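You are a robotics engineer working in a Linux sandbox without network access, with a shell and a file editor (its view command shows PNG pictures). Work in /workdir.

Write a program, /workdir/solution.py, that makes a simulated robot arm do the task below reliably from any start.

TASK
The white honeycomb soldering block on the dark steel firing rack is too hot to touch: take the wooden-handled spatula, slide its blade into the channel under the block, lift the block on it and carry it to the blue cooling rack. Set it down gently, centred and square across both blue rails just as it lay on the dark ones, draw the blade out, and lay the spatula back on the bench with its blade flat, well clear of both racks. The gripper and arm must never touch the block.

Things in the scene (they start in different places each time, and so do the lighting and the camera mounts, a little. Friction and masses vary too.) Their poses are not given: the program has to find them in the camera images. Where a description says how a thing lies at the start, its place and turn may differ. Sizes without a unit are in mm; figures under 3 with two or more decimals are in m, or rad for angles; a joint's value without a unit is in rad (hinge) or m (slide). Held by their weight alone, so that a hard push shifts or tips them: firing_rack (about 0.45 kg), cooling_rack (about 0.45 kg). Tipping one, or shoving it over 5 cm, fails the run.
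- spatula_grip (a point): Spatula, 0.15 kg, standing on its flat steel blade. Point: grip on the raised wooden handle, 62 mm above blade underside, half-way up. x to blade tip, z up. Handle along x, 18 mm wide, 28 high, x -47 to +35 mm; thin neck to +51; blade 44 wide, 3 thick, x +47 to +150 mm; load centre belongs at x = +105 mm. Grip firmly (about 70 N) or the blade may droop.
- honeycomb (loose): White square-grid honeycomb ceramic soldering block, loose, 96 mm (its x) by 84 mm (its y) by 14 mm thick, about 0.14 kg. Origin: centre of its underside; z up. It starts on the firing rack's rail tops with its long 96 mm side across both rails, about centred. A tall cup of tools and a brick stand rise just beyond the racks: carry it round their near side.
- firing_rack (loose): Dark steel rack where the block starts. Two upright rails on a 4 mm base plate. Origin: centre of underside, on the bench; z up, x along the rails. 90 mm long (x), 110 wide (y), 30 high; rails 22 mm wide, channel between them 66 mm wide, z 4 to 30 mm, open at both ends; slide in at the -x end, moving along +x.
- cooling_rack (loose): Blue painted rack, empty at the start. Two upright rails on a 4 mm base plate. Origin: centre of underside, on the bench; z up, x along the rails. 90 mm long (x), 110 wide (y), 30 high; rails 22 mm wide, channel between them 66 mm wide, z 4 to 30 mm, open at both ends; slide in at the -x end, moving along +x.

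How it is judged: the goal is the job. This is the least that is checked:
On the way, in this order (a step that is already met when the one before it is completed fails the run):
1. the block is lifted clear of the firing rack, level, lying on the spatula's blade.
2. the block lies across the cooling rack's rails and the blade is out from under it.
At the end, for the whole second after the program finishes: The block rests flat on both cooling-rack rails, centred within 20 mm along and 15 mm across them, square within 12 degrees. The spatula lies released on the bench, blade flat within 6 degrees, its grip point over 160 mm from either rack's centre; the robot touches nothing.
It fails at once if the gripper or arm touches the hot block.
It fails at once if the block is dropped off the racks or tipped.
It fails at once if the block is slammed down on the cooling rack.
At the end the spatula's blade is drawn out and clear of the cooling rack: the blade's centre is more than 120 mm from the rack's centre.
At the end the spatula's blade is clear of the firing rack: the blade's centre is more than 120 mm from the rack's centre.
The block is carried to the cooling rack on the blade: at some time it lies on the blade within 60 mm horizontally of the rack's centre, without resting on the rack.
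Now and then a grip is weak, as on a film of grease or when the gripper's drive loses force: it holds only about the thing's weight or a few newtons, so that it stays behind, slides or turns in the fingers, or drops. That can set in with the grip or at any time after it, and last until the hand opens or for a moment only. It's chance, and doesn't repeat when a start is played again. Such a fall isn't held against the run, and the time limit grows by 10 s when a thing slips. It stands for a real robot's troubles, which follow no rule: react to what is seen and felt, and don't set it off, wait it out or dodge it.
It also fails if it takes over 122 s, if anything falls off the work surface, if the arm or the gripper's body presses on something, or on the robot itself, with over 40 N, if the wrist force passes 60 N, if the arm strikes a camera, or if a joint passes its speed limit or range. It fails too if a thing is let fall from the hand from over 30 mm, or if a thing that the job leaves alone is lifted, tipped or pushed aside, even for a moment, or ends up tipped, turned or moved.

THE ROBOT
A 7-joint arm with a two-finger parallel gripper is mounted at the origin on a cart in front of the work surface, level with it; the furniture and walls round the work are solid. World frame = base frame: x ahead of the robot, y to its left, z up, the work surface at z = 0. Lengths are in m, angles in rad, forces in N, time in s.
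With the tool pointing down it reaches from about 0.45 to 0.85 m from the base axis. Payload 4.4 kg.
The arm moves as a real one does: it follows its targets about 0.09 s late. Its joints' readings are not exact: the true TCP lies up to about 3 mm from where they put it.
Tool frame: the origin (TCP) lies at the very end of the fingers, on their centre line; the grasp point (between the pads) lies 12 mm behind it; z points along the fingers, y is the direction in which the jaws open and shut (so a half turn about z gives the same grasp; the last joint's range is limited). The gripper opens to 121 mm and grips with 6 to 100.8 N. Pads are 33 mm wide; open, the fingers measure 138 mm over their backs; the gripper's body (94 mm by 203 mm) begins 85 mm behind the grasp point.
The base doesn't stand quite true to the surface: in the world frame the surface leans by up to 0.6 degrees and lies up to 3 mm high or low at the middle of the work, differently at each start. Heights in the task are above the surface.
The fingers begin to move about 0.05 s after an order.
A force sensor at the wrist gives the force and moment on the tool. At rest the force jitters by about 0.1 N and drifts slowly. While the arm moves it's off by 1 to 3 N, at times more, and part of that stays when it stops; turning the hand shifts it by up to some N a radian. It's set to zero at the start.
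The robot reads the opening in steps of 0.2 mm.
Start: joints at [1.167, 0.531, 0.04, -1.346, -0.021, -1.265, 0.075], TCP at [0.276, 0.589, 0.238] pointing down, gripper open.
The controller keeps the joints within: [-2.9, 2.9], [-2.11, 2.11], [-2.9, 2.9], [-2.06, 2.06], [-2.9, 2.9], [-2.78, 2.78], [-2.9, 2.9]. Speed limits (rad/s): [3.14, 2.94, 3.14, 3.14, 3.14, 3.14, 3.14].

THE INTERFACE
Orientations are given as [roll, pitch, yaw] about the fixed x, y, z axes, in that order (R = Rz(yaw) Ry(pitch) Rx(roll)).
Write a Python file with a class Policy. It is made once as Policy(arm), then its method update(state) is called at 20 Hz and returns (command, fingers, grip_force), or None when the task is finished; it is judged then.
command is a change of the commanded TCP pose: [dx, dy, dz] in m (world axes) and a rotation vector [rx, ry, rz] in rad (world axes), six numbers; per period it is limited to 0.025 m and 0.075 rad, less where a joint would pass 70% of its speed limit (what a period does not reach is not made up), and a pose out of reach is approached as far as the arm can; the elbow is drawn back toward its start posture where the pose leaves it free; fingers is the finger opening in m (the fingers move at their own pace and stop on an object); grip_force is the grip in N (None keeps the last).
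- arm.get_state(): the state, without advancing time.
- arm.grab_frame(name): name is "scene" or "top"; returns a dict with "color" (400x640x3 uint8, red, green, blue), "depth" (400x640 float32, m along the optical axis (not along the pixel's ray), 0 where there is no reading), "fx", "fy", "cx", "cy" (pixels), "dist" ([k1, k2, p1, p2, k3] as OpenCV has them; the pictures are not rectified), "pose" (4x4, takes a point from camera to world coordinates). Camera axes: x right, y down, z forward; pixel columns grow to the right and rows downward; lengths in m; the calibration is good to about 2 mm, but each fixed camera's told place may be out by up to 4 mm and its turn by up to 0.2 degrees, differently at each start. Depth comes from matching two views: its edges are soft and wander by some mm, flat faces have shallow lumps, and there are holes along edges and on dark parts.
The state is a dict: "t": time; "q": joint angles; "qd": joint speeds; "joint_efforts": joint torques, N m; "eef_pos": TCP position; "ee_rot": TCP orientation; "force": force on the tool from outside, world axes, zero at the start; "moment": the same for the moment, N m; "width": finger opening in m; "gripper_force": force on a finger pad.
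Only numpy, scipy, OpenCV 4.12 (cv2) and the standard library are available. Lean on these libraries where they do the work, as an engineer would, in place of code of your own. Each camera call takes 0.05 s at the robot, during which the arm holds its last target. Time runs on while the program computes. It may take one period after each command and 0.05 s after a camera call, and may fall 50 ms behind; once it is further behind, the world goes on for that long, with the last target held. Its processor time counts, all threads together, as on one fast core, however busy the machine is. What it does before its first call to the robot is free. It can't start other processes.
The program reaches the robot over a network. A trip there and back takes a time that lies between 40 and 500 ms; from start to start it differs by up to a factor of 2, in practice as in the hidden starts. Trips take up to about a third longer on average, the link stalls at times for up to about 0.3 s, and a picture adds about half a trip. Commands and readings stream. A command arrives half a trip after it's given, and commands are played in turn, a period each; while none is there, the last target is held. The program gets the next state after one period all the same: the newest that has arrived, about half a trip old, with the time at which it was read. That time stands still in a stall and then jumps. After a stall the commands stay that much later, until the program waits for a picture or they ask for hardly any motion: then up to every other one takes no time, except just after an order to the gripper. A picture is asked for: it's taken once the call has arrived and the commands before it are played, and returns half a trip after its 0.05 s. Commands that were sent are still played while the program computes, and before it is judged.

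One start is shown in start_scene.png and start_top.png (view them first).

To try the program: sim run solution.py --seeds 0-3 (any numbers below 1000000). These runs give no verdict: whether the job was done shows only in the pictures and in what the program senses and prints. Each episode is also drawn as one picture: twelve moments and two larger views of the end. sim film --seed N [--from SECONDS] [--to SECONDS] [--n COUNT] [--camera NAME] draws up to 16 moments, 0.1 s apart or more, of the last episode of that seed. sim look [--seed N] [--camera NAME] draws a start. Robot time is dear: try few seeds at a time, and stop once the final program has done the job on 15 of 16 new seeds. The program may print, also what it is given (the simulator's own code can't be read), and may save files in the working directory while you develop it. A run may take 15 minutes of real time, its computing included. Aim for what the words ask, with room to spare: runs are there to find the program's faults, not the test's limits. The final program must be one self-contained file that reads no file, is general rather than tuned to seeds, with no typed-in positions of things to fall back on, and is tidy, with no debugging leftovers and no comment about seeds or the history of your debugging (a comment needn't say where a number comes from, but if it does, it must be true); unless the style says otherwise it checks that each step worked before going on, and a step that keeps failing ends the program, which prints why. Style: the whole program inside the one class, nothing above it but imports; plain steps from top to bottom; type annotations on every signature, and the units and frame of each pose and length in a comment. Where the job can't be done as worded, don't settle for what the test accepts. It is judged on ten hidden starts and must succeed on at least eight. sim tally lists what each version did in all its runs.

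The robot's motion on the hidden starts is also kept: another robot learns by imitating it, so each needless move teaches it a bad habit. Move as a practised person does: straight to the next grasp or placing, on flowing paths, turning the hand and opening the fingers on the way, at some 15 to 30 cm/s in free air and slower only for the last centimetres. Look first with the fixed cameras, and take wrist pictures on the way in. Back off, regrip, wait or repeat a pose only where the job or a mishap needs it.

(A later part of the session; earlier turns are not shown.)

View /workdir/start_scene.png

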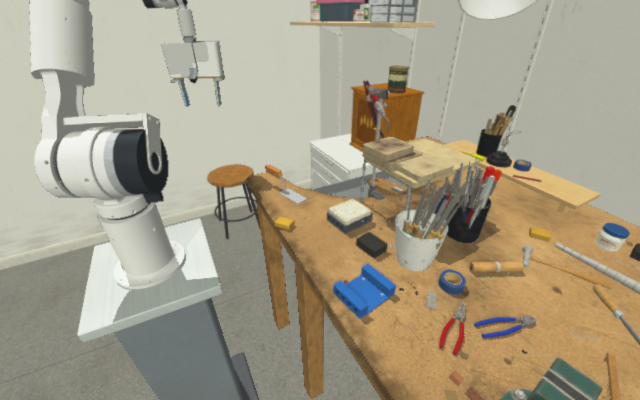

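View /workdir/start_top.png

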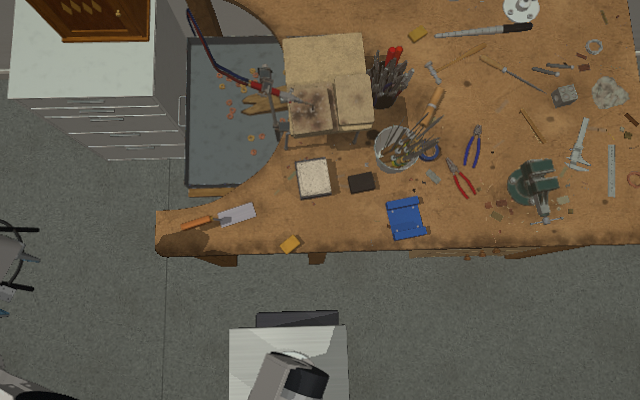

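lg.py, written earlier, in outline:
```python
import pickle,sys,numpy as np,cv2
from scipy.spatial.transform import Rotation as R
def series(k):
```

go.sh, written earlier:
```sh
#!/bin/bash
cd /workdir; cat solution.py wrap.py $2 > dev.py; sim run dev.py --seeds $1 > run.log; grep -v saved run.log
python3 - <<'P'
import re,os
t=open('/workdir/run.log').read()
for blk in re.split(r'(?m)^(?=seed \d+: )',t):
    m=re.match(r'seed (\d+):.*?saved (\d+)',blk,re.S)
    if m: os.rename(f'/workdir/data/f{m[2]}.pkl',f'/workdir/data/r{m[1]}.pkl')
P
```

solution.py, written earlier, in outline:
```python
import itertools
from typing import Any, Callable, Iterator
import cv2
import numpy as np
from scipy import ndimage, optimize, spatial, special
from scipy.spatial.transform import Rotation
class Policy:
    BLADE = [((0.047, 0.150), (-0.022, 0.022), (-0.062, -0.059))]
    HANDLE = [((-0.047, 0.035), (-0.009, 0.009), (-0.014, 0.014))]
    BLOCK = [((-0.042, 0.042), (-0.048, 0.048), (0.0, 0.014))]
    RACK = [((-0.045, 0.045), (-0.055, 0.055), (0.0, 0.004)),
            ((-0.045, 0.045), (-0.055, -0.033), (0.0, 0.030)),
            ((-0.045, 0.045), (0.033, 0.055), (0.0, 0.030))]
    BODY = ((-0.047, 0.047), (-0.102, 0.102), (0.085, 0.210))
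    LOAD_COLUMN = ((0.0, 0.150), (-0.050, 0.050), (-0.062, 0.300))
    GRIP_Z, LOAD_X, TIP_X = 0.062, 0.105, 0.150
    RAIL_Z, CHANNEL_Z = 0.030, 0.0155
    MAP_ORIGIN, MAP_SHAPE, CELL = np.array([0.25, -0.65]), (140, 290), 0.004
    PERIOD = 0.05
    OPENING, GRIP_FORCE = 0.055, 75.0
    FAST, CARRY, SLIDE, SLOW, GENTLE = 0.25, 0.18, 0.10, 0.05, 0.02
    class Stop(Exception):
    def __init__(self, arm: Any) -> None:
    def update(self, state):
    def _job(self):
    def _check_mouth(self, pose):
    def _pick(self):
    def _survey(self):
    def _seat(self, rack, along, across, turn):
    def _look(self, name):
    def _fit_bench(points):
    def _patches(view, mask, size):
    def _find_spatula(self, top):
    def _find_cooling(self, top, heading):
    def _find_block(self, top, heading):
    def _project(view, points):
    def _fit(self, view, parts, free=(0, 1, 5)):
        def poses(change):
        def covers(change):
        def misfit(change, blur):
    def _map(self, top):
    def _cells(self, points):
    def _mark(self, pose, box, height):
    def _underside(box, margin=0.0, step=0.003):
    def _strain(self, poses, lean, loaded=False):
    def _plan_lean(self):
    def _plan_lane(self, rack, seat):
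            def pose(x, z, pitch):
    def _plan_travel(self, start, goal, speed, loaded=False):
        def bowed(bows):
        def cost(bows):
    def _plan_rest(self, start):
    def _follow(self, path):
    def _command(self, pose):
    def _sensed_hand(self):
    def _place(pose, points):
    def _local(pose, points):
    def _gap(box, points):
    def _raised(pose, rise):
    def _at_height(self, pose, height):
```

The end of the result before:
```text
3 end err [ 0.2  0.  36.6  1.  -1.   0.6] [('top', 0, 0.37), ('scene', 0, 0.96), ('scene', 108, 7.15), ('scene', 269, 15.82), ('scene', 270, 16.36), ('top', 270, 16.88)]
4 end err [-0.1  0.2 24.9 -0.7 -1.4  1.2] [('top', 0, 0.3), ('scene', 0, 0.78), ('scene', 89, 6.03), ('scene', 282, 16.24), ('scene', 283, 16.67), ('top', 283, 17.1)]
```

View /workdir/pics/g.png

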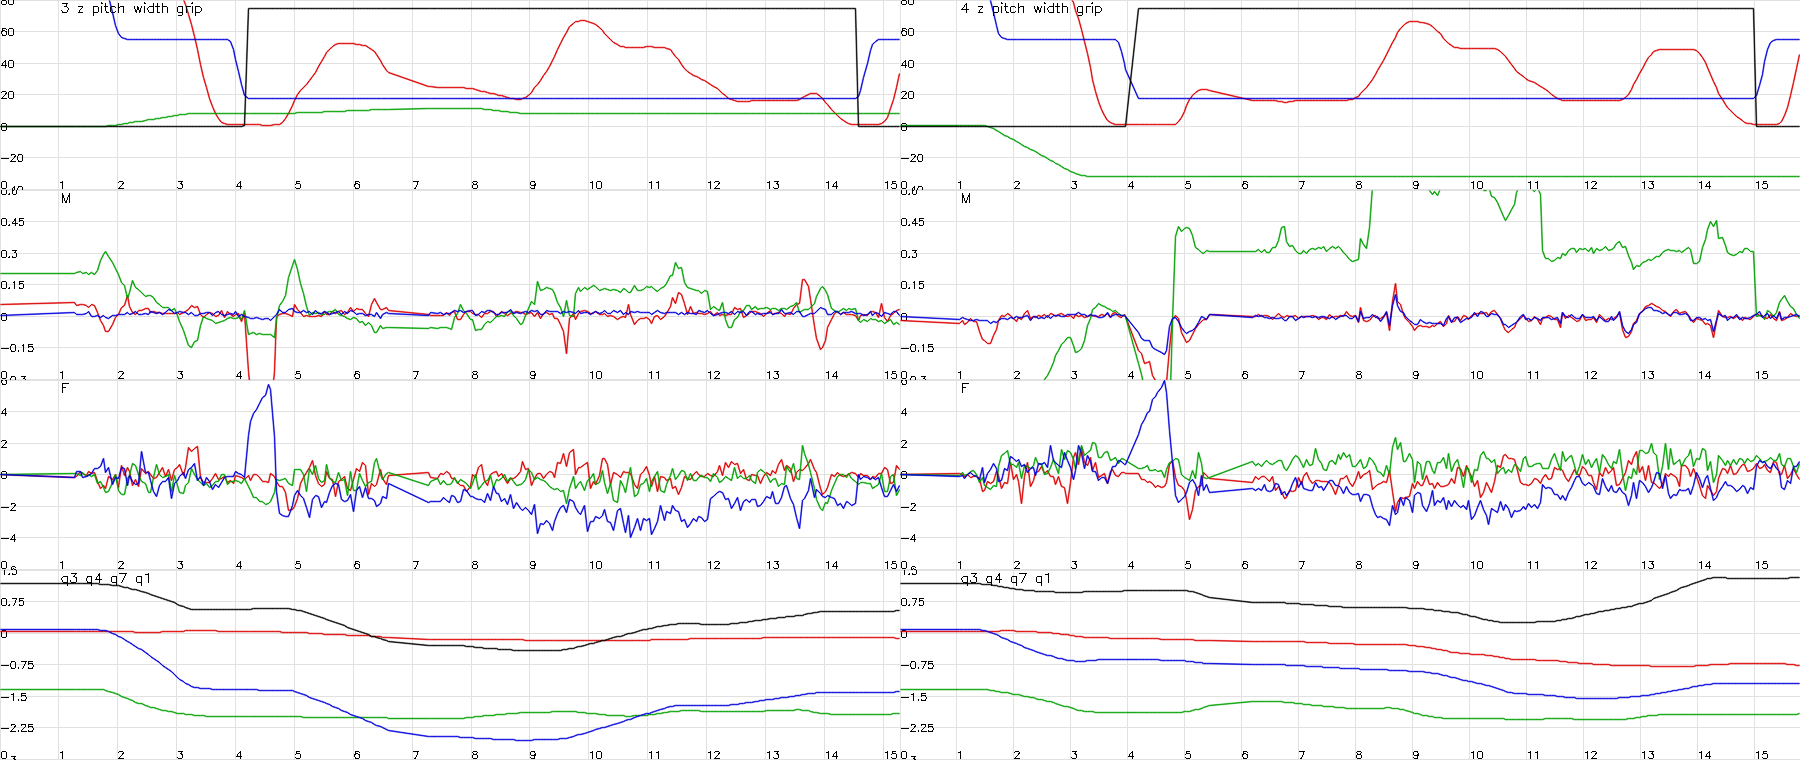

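```bash
cd /workdir; ./go.sh 9-11; cat > mom.py <<'E'
from lg import *
cols=[]
for k in sys.argv[1:]:
    L,d=series(k);t,i=np.unique(d['t'],return_index=True);H=d['H'][i];M=d['M'][i];g=d['g'][i];F=d['F'][i]
    Rm=R.from_euler('xyz',H[:,3:]).as_matrix()
    def acc(P):
        v=np.diff(P,axis=0)/np.diff(t)[:,None];a=np.zeros_like(P);a[1:-1]=2*np.diff(v,axis=0)/(t[2:]-t[:-2])[:,None];return a
    Y=R.from_euler('z',H[:,5:6]).inv()
    a=Y.apply(acc(H[:,:3]+.14*Rm[:,:,2]));al=acc(H[:,4:5])[:,0];p=H[:,4]
    fx=(a[:,0]*np.cos(p)-(9.81+a[:,2])*np.sin(p))
    held=(g>1)*1.
    z=(H[:,2]-.062-.105*np.sin(p-d['tr'][-1,4]));V=L['vars']
    lp=H[:,:2]+.105*np.c_[np.cos(H[:,5]),np.sin(H[:,5])]
    i0=np.argmax((np.linalg.norm(lp-V['firing'][:2],axis=1)<.012)&(z>.029));i1=np.argmax((np.linalg.norm(lp-V['cooling'][:2],axis=1)<.012)&(z<.027))
    blk=np.zeros(len(t));blk[i0:i1]=1
    ok=~((g>1)&(z<.004))&(abs(np.arange(len(t))-i0)>3)&(abs(np.arange(len(t))-i1)>3)
    A=np.c_[np.ones(len(t)),np.sin(p),a[:,0]*np.cos(p)-a[:,2]*np.sin(p),held,blk,held*a[:,0],al,H[:,5]-H[0,5]]
    c=np.linalg.lstsq(A[ok],M[ok,1],rcond=None)[0];r=M[:,1]-A@c
    print(k,'lean',round(d['tr'][-1,4]*57.3),c.round(3),r[ok].std().round(4),abs(r[ok]).max().round(3),np.percentile(np.diff(t),[1,50,99]))
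    cols.append(panel(t,[M[:,1]-c[0]-A[:,1:3]@c[1:3],r*ok],-.15,.75,k,Hh=300))
while len(cols)%2: cols.append(cols[0]*0)
cv2.imwrite('pics/g.png',np.vstack([np.hstack(cols[i:i+2]) for i in range(0,len(cols),2)]))
E
python3 mom.py 3 4 9 10 11
```

View /workdir/pics/g.png

```text
seed 9: ran (17.06 s, 0.39 s of it while the program computed)
  peaks (forces smoothed over 0.04 s; joint_speed as a share of its limit): {'wrist_N': 5.63, 'joint_speed': 0.33}
  printed:
seed 10: ran (18.33 s, 0.4 s of it while the program computed)
  peaks (forces smoothed over 0.04 s; joint_speed as a share of its limit): {'wrist_N': 11.17, 'joint_speed': 0.27}
  printed:
seed 11: ran (17.46 s, 0.39 s of it while the program computed)
  peaks (forces smoothed over 0.04 s; joint_speed as a share of its limit): {'wrist_N': 3.56, 'joint_speed': 0.37}
  printed:
seed 9 drawn, picture: /workdir/pics/film_20_9.png
seed 10 drawn, picture: /workdir/pics/film_20_10.png
seed 11 drawn, picture: /workdir/pics/film_20_11.png
3 run
3 lean 8 [-0.01  -1.756  0.165  0.06   0.082  0.038 -0.024  0.055] 0.0118 0.053 [0.0333   0.05     0.083167]
4 lean -32 [ 0.009 -1.742  0.187  0.285  0.297  0.028 -0.011 -0.088] 0.0127 0.069 [0.0416   0.05     0.095052]
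9 lean 8 [ 0.01  -2.031  0.168  0.06   0.12   0.061 -0.01   0.085] 0.0116 0.046 [0.0416 0.05   0.0667]
10 lean -24 [-1.000e-03 -2.371e+00  7.000e-02  1.380e-01  3.710e-01  1.380e-01
 -4.900e-02 -4.280e-01] 0.2569 2.313 [0.0334 0.05   0.0666]
11 lean -32 [ 3.000e-03 -1.666e+00  1.950e-01  2.970e-01  3.610e-01  2.200e-02
 -1.000e-03  1.200e-02] 0.0133 0.055 [0.0334 0.05   0.0667]
```

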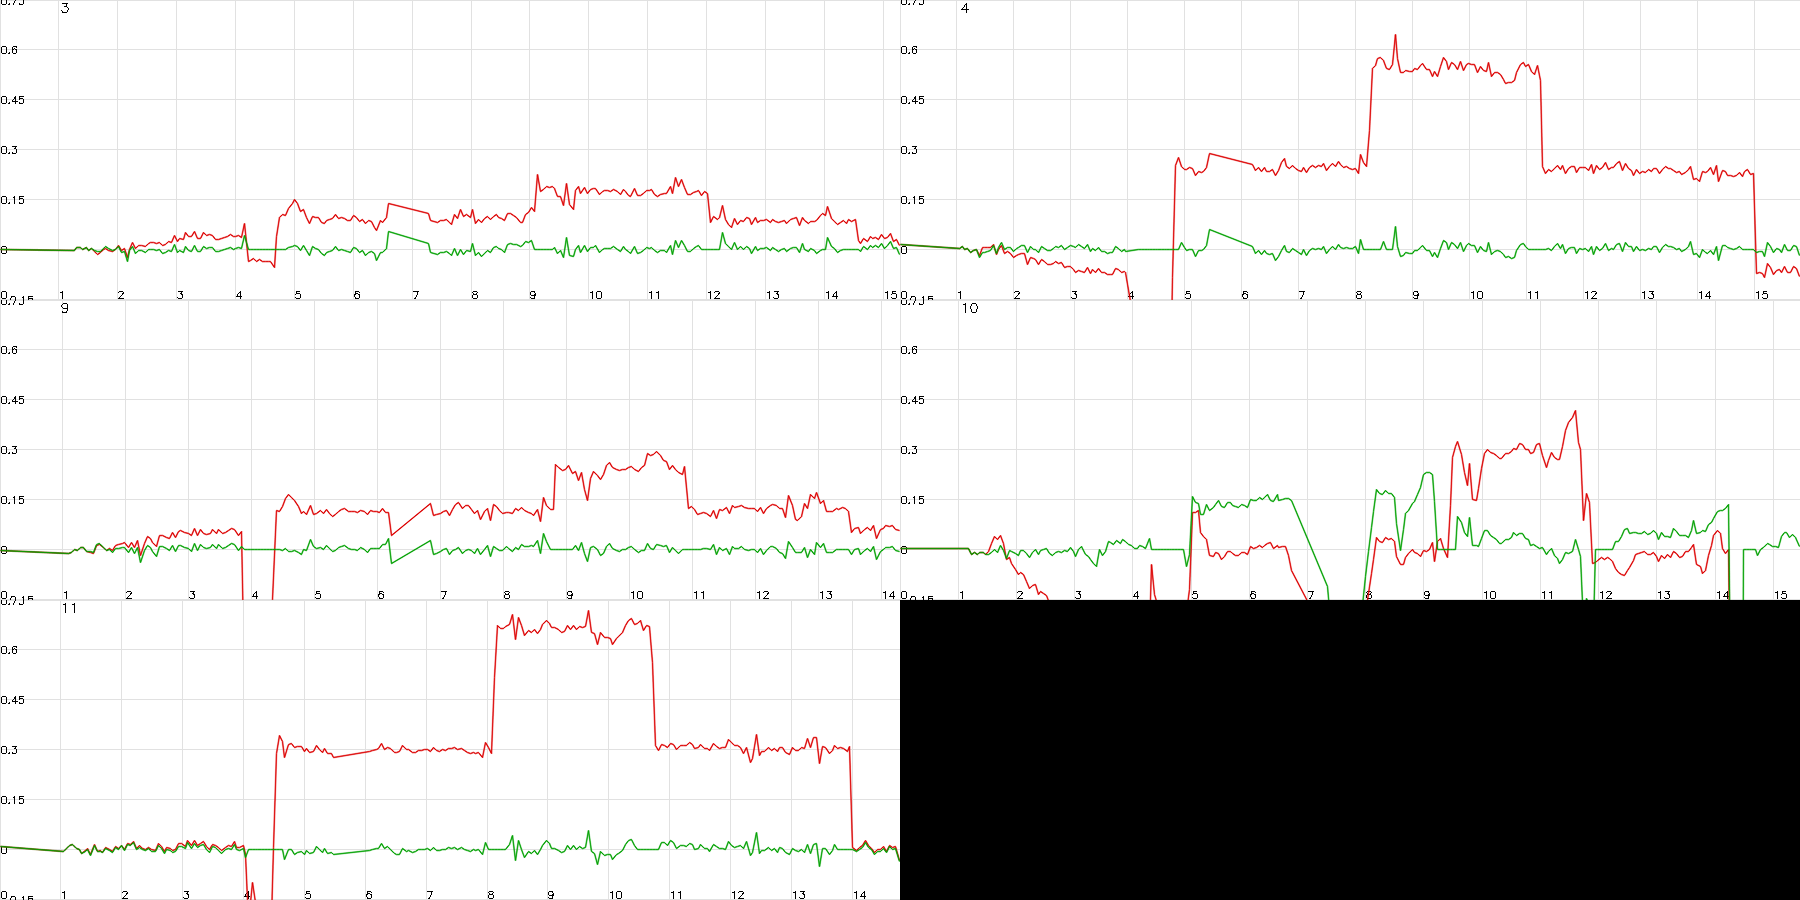

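```bash
cd /workdir; python3 lg.py 10 11; sim film --seed 10 --from 4.5 --to 15 --n 16 --camera scene; python3 - <<'E'
import pickle,cv2,numpy as np
o=[]
for k in (10,9,11,4):
    L=pickle.load(open(f'/workdir/data/r{k}.pkl','rb'))
    o.append(np.hstack([cv2.resize(L['frames'][i][2]['color'][130:330,230:450],None,fx=2.5,fy=2.5,interpolation=cv2.INTER_CUBIC) for i in (1,2,3)]))
cv2.imwrite('/workdir/pics/m.png',np.vstack(o)[...,::-1])
E
```

View /workdir/pics/g.png

View /workdir/pics/m.png

```text
10 end err [-0.1 -0.3 29.2  0.5 -2.4  0.4] [('top', 0, 0.33), ('scene', 0, 0.88), ('scene', 112, 7.21), ('scene', 275, 15.95), ('scene', 276, 16.41), ('top', 276, 16.9)]
11 end err [-0.1 -0.2 22.5  0.5 -2.   0.2] [('top', 0, 0.3), ('scene', 0, 0.77), ('scene', 90, 5.92), ('scene', 265, 15.19), ('scene', 266, 15.62), ('top', 266, 16.04)]
picture: /workdir/pics/part_0_10.png
```

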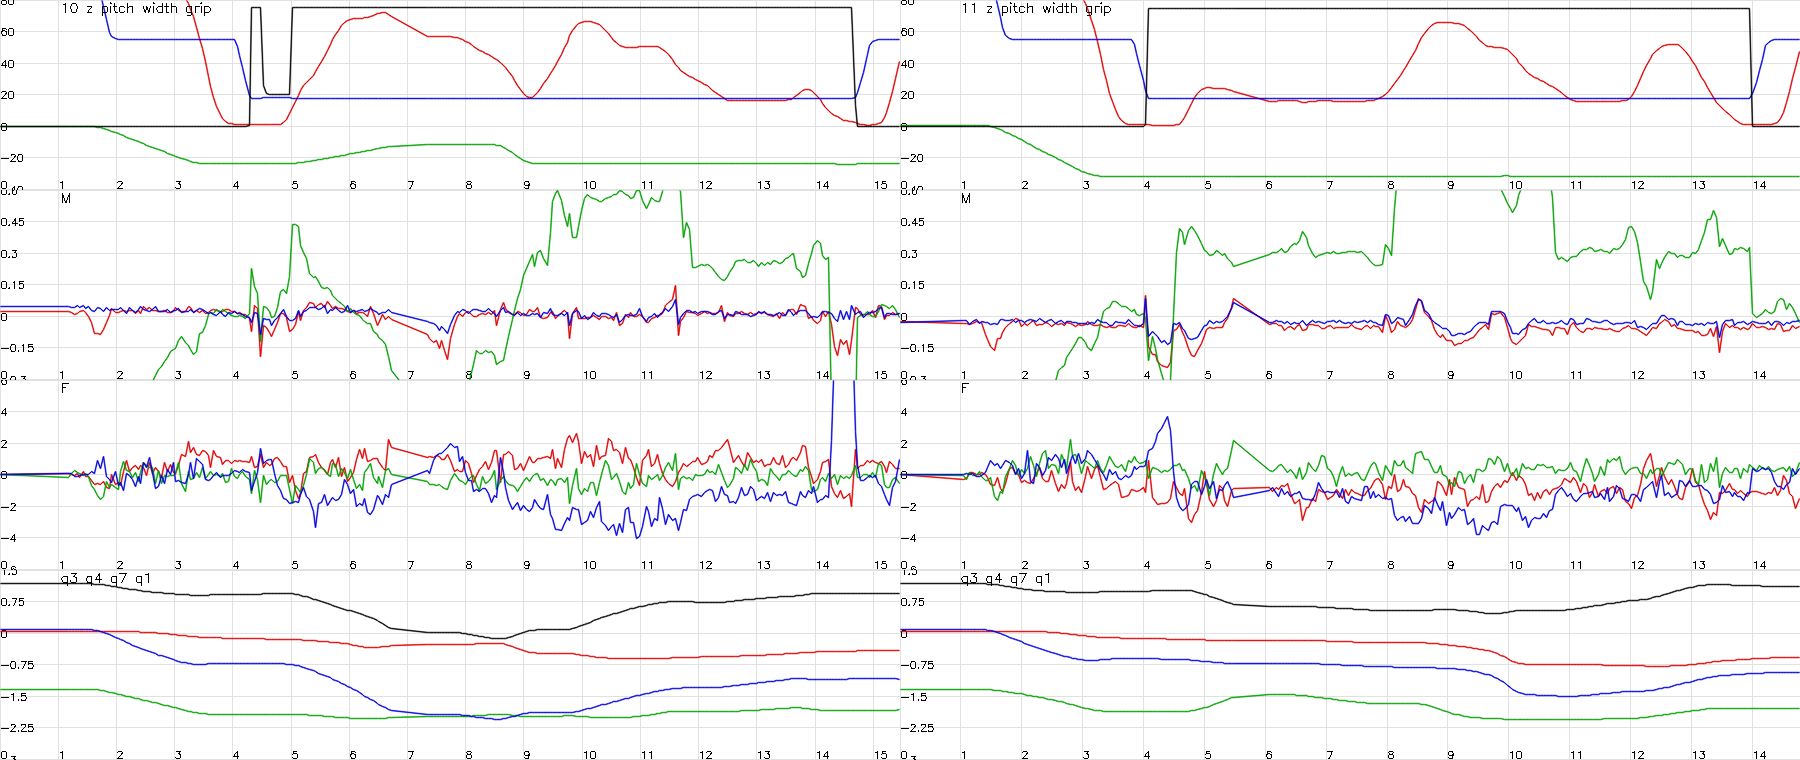

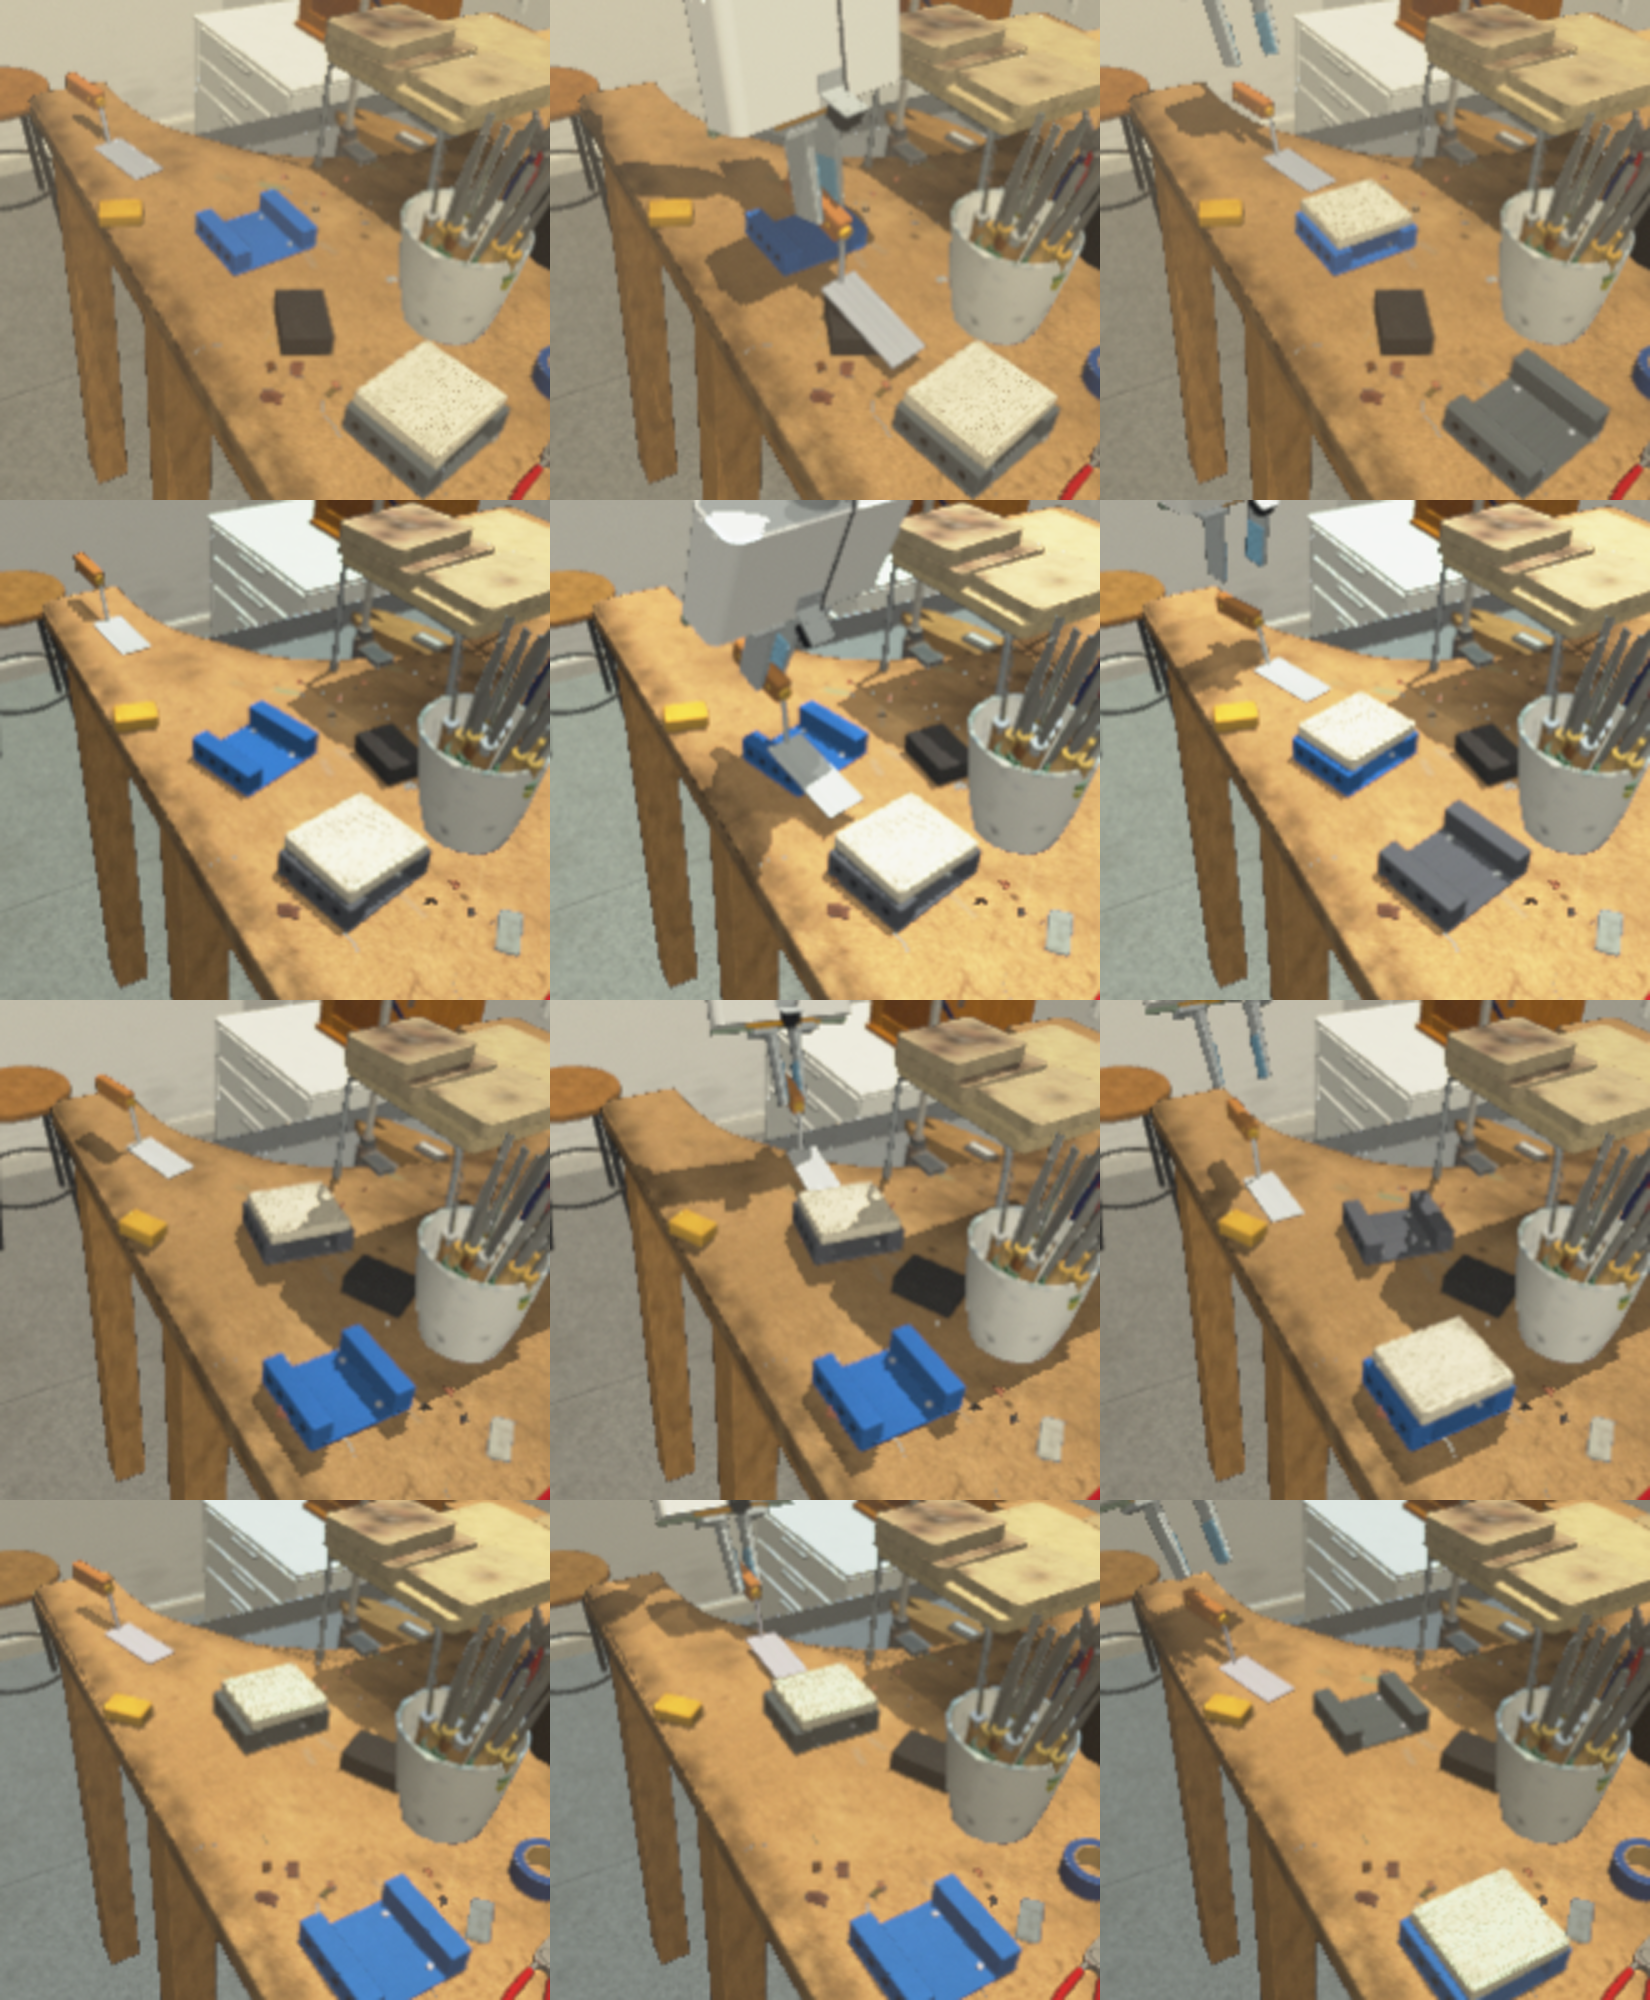

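```bash
cd /workdir; cat > t_hand.py <<'E'
import solution,pickle,time,sys,numpy as np,cv2
np.set_printoptions(precision=1,suppress=True,linewidth=200)
class Arm:
    def __init__(s,k): s.L=pickle.load(open(f'data/r{k}.pkl','rb')); s.i=0
    def grab_frame(s,n): s.i+=1; return dict(s.L['frames'][s.i-1][2])
    def get_state(s): return s.L['start']
U=np.array([1e3]*3+[57.3]*3)
if __name__=='__main__':
 for k in sys.argv[1:]:
    a=Arm(k);p=solution.Policy(a);p._survey();v=p._look('scene');n,i,_,st=a.L['frames'][2];p.state=st
    cmd=a.L['steps'][i-1][1]-p.trim;pose=p._sensed_hand()-p.trim
    print(k,'sensed-cmd',(pose-cmd)*U,'cams',(p.found[1,2]-p.found[0,2])[:2]*1e3)
    loc=p._local(pose,v['points'].reshape(-1,3))+[0,0,.059];w=v['warmth'].ravel()
    m=(abs(loc[:,1])<.012)&(loc[:,0]>.058)&(loc[:,0]<.13)&(abs(loc[:,2]+.01)<.02)&(w<.4)
    print('  depth',m.sum(),np.percentile(loc[m,2],[10,50,90])*1e3,np.polyfit(loc[m,0]-.1,loc[m,2],1)*[-57.3,1e3])
    for free in ((1,),(1,4),(0,1,4),(0,1,5)):
        r=p._fit(v,[(p.BLADE,pose)],free)[0];print('  ',free,np.r_[p._local(pose,r[:3]),r[3:]-pose[3:]]*U)
E
python3 t_hand.py 3 4 9 10 11
```

```text
3 sensed-cmd [ 0.5 -0.2  1.   0.1  0.  -0. ] cams [1.  5.9]
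  depth 207 [-0.5  1.5  2.8] [-1.5  1.3]
   (1,) [-0.3  0.1 -0.   0.   0.   0. ]
   (1, 4) [ 1.3 -0.3  0.1  0.  -2.   0. ]
   (0, 1, 4) [ 2.1  1.7  0.1  0.  -0.3  0. ]
   (0, 1, 5) [ 1.9  3.5  0.1  0.   0.  -0.9]
4 sensed-cmd [-0.1 -0.3  0.7  0.   0.  -0. ] cams [1.3 3. ]
  depth 79 [-2.9 -0.7  0.3] [-2.6 -0.8]
   (1,) [2.  0.1 0.  0.  0.  0. ]
   (1, 4) [2.  0.1 0.  0.  2.9 0. ]
   (0, 1, 4) [ 3.9 -4.6  0.   0.  -0.8  0. ]
   (0, 1, 5) [ 3.5 -2.6  0.   0.   0.  -0.6]
9 sensed-cmd [ 0.   0.6  1.2  0.   0.1 -0. ] cams [-6.3  2.6]
  depth 231 [-22.   -0.8   0.5] [-4.8 -3.7]
   (1,) [-2.4  0.5 -0.5  0.   0.   0. ]
   (1, 4) [ 4.1 -0.9  0.9  0.  19.2  0. ]
   (0, 1, 4) [-25.1 -33.6  -5.4   0.  -15.    0. ]
   (0, 1, 5) [-18.  -41.9  -3.9   0.    0.   17.7]
10 sensed-cmd [ 0.   0.1  1.3  0.   0.1 -0. ] cams [1.9 1.9]
  depth 244 [-6.7 -5.4 -3.8] [ 3.  -6.3]
   (1,) [ 4.9 -1.1  1.   0.   0.   0. ]
   (1, 4) [ 5.6 -1.3  1.2  0.   2.2  0. ]
   (0, 1, 4) [ 5.9 -0.5  1.3  0.   2.8  0. ]
   (0, 1, 5) [ 4.6 -0.6  1.   0.   0.  -2.2]
11 sensed-cmd [-0.2  0.4  0.3 -0.   0.1  0. ] cams [2.6 2.5]
  depth 79 [-1.6  0.3  2.2] [-2.   0.5]
   (1,) [-2.1 -0.3 -0.   0.   0.   0. ]
   (1, 4) [-2.4 -0.4 -0.   0.   1.4  0. ]
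   (0, 1, 4) [-1.6 -1.1 -0.   0.   0.8  0. ]
   (0, 1, 5) [ 1.2  0.4  0.   0.   0.  -1.2]
```

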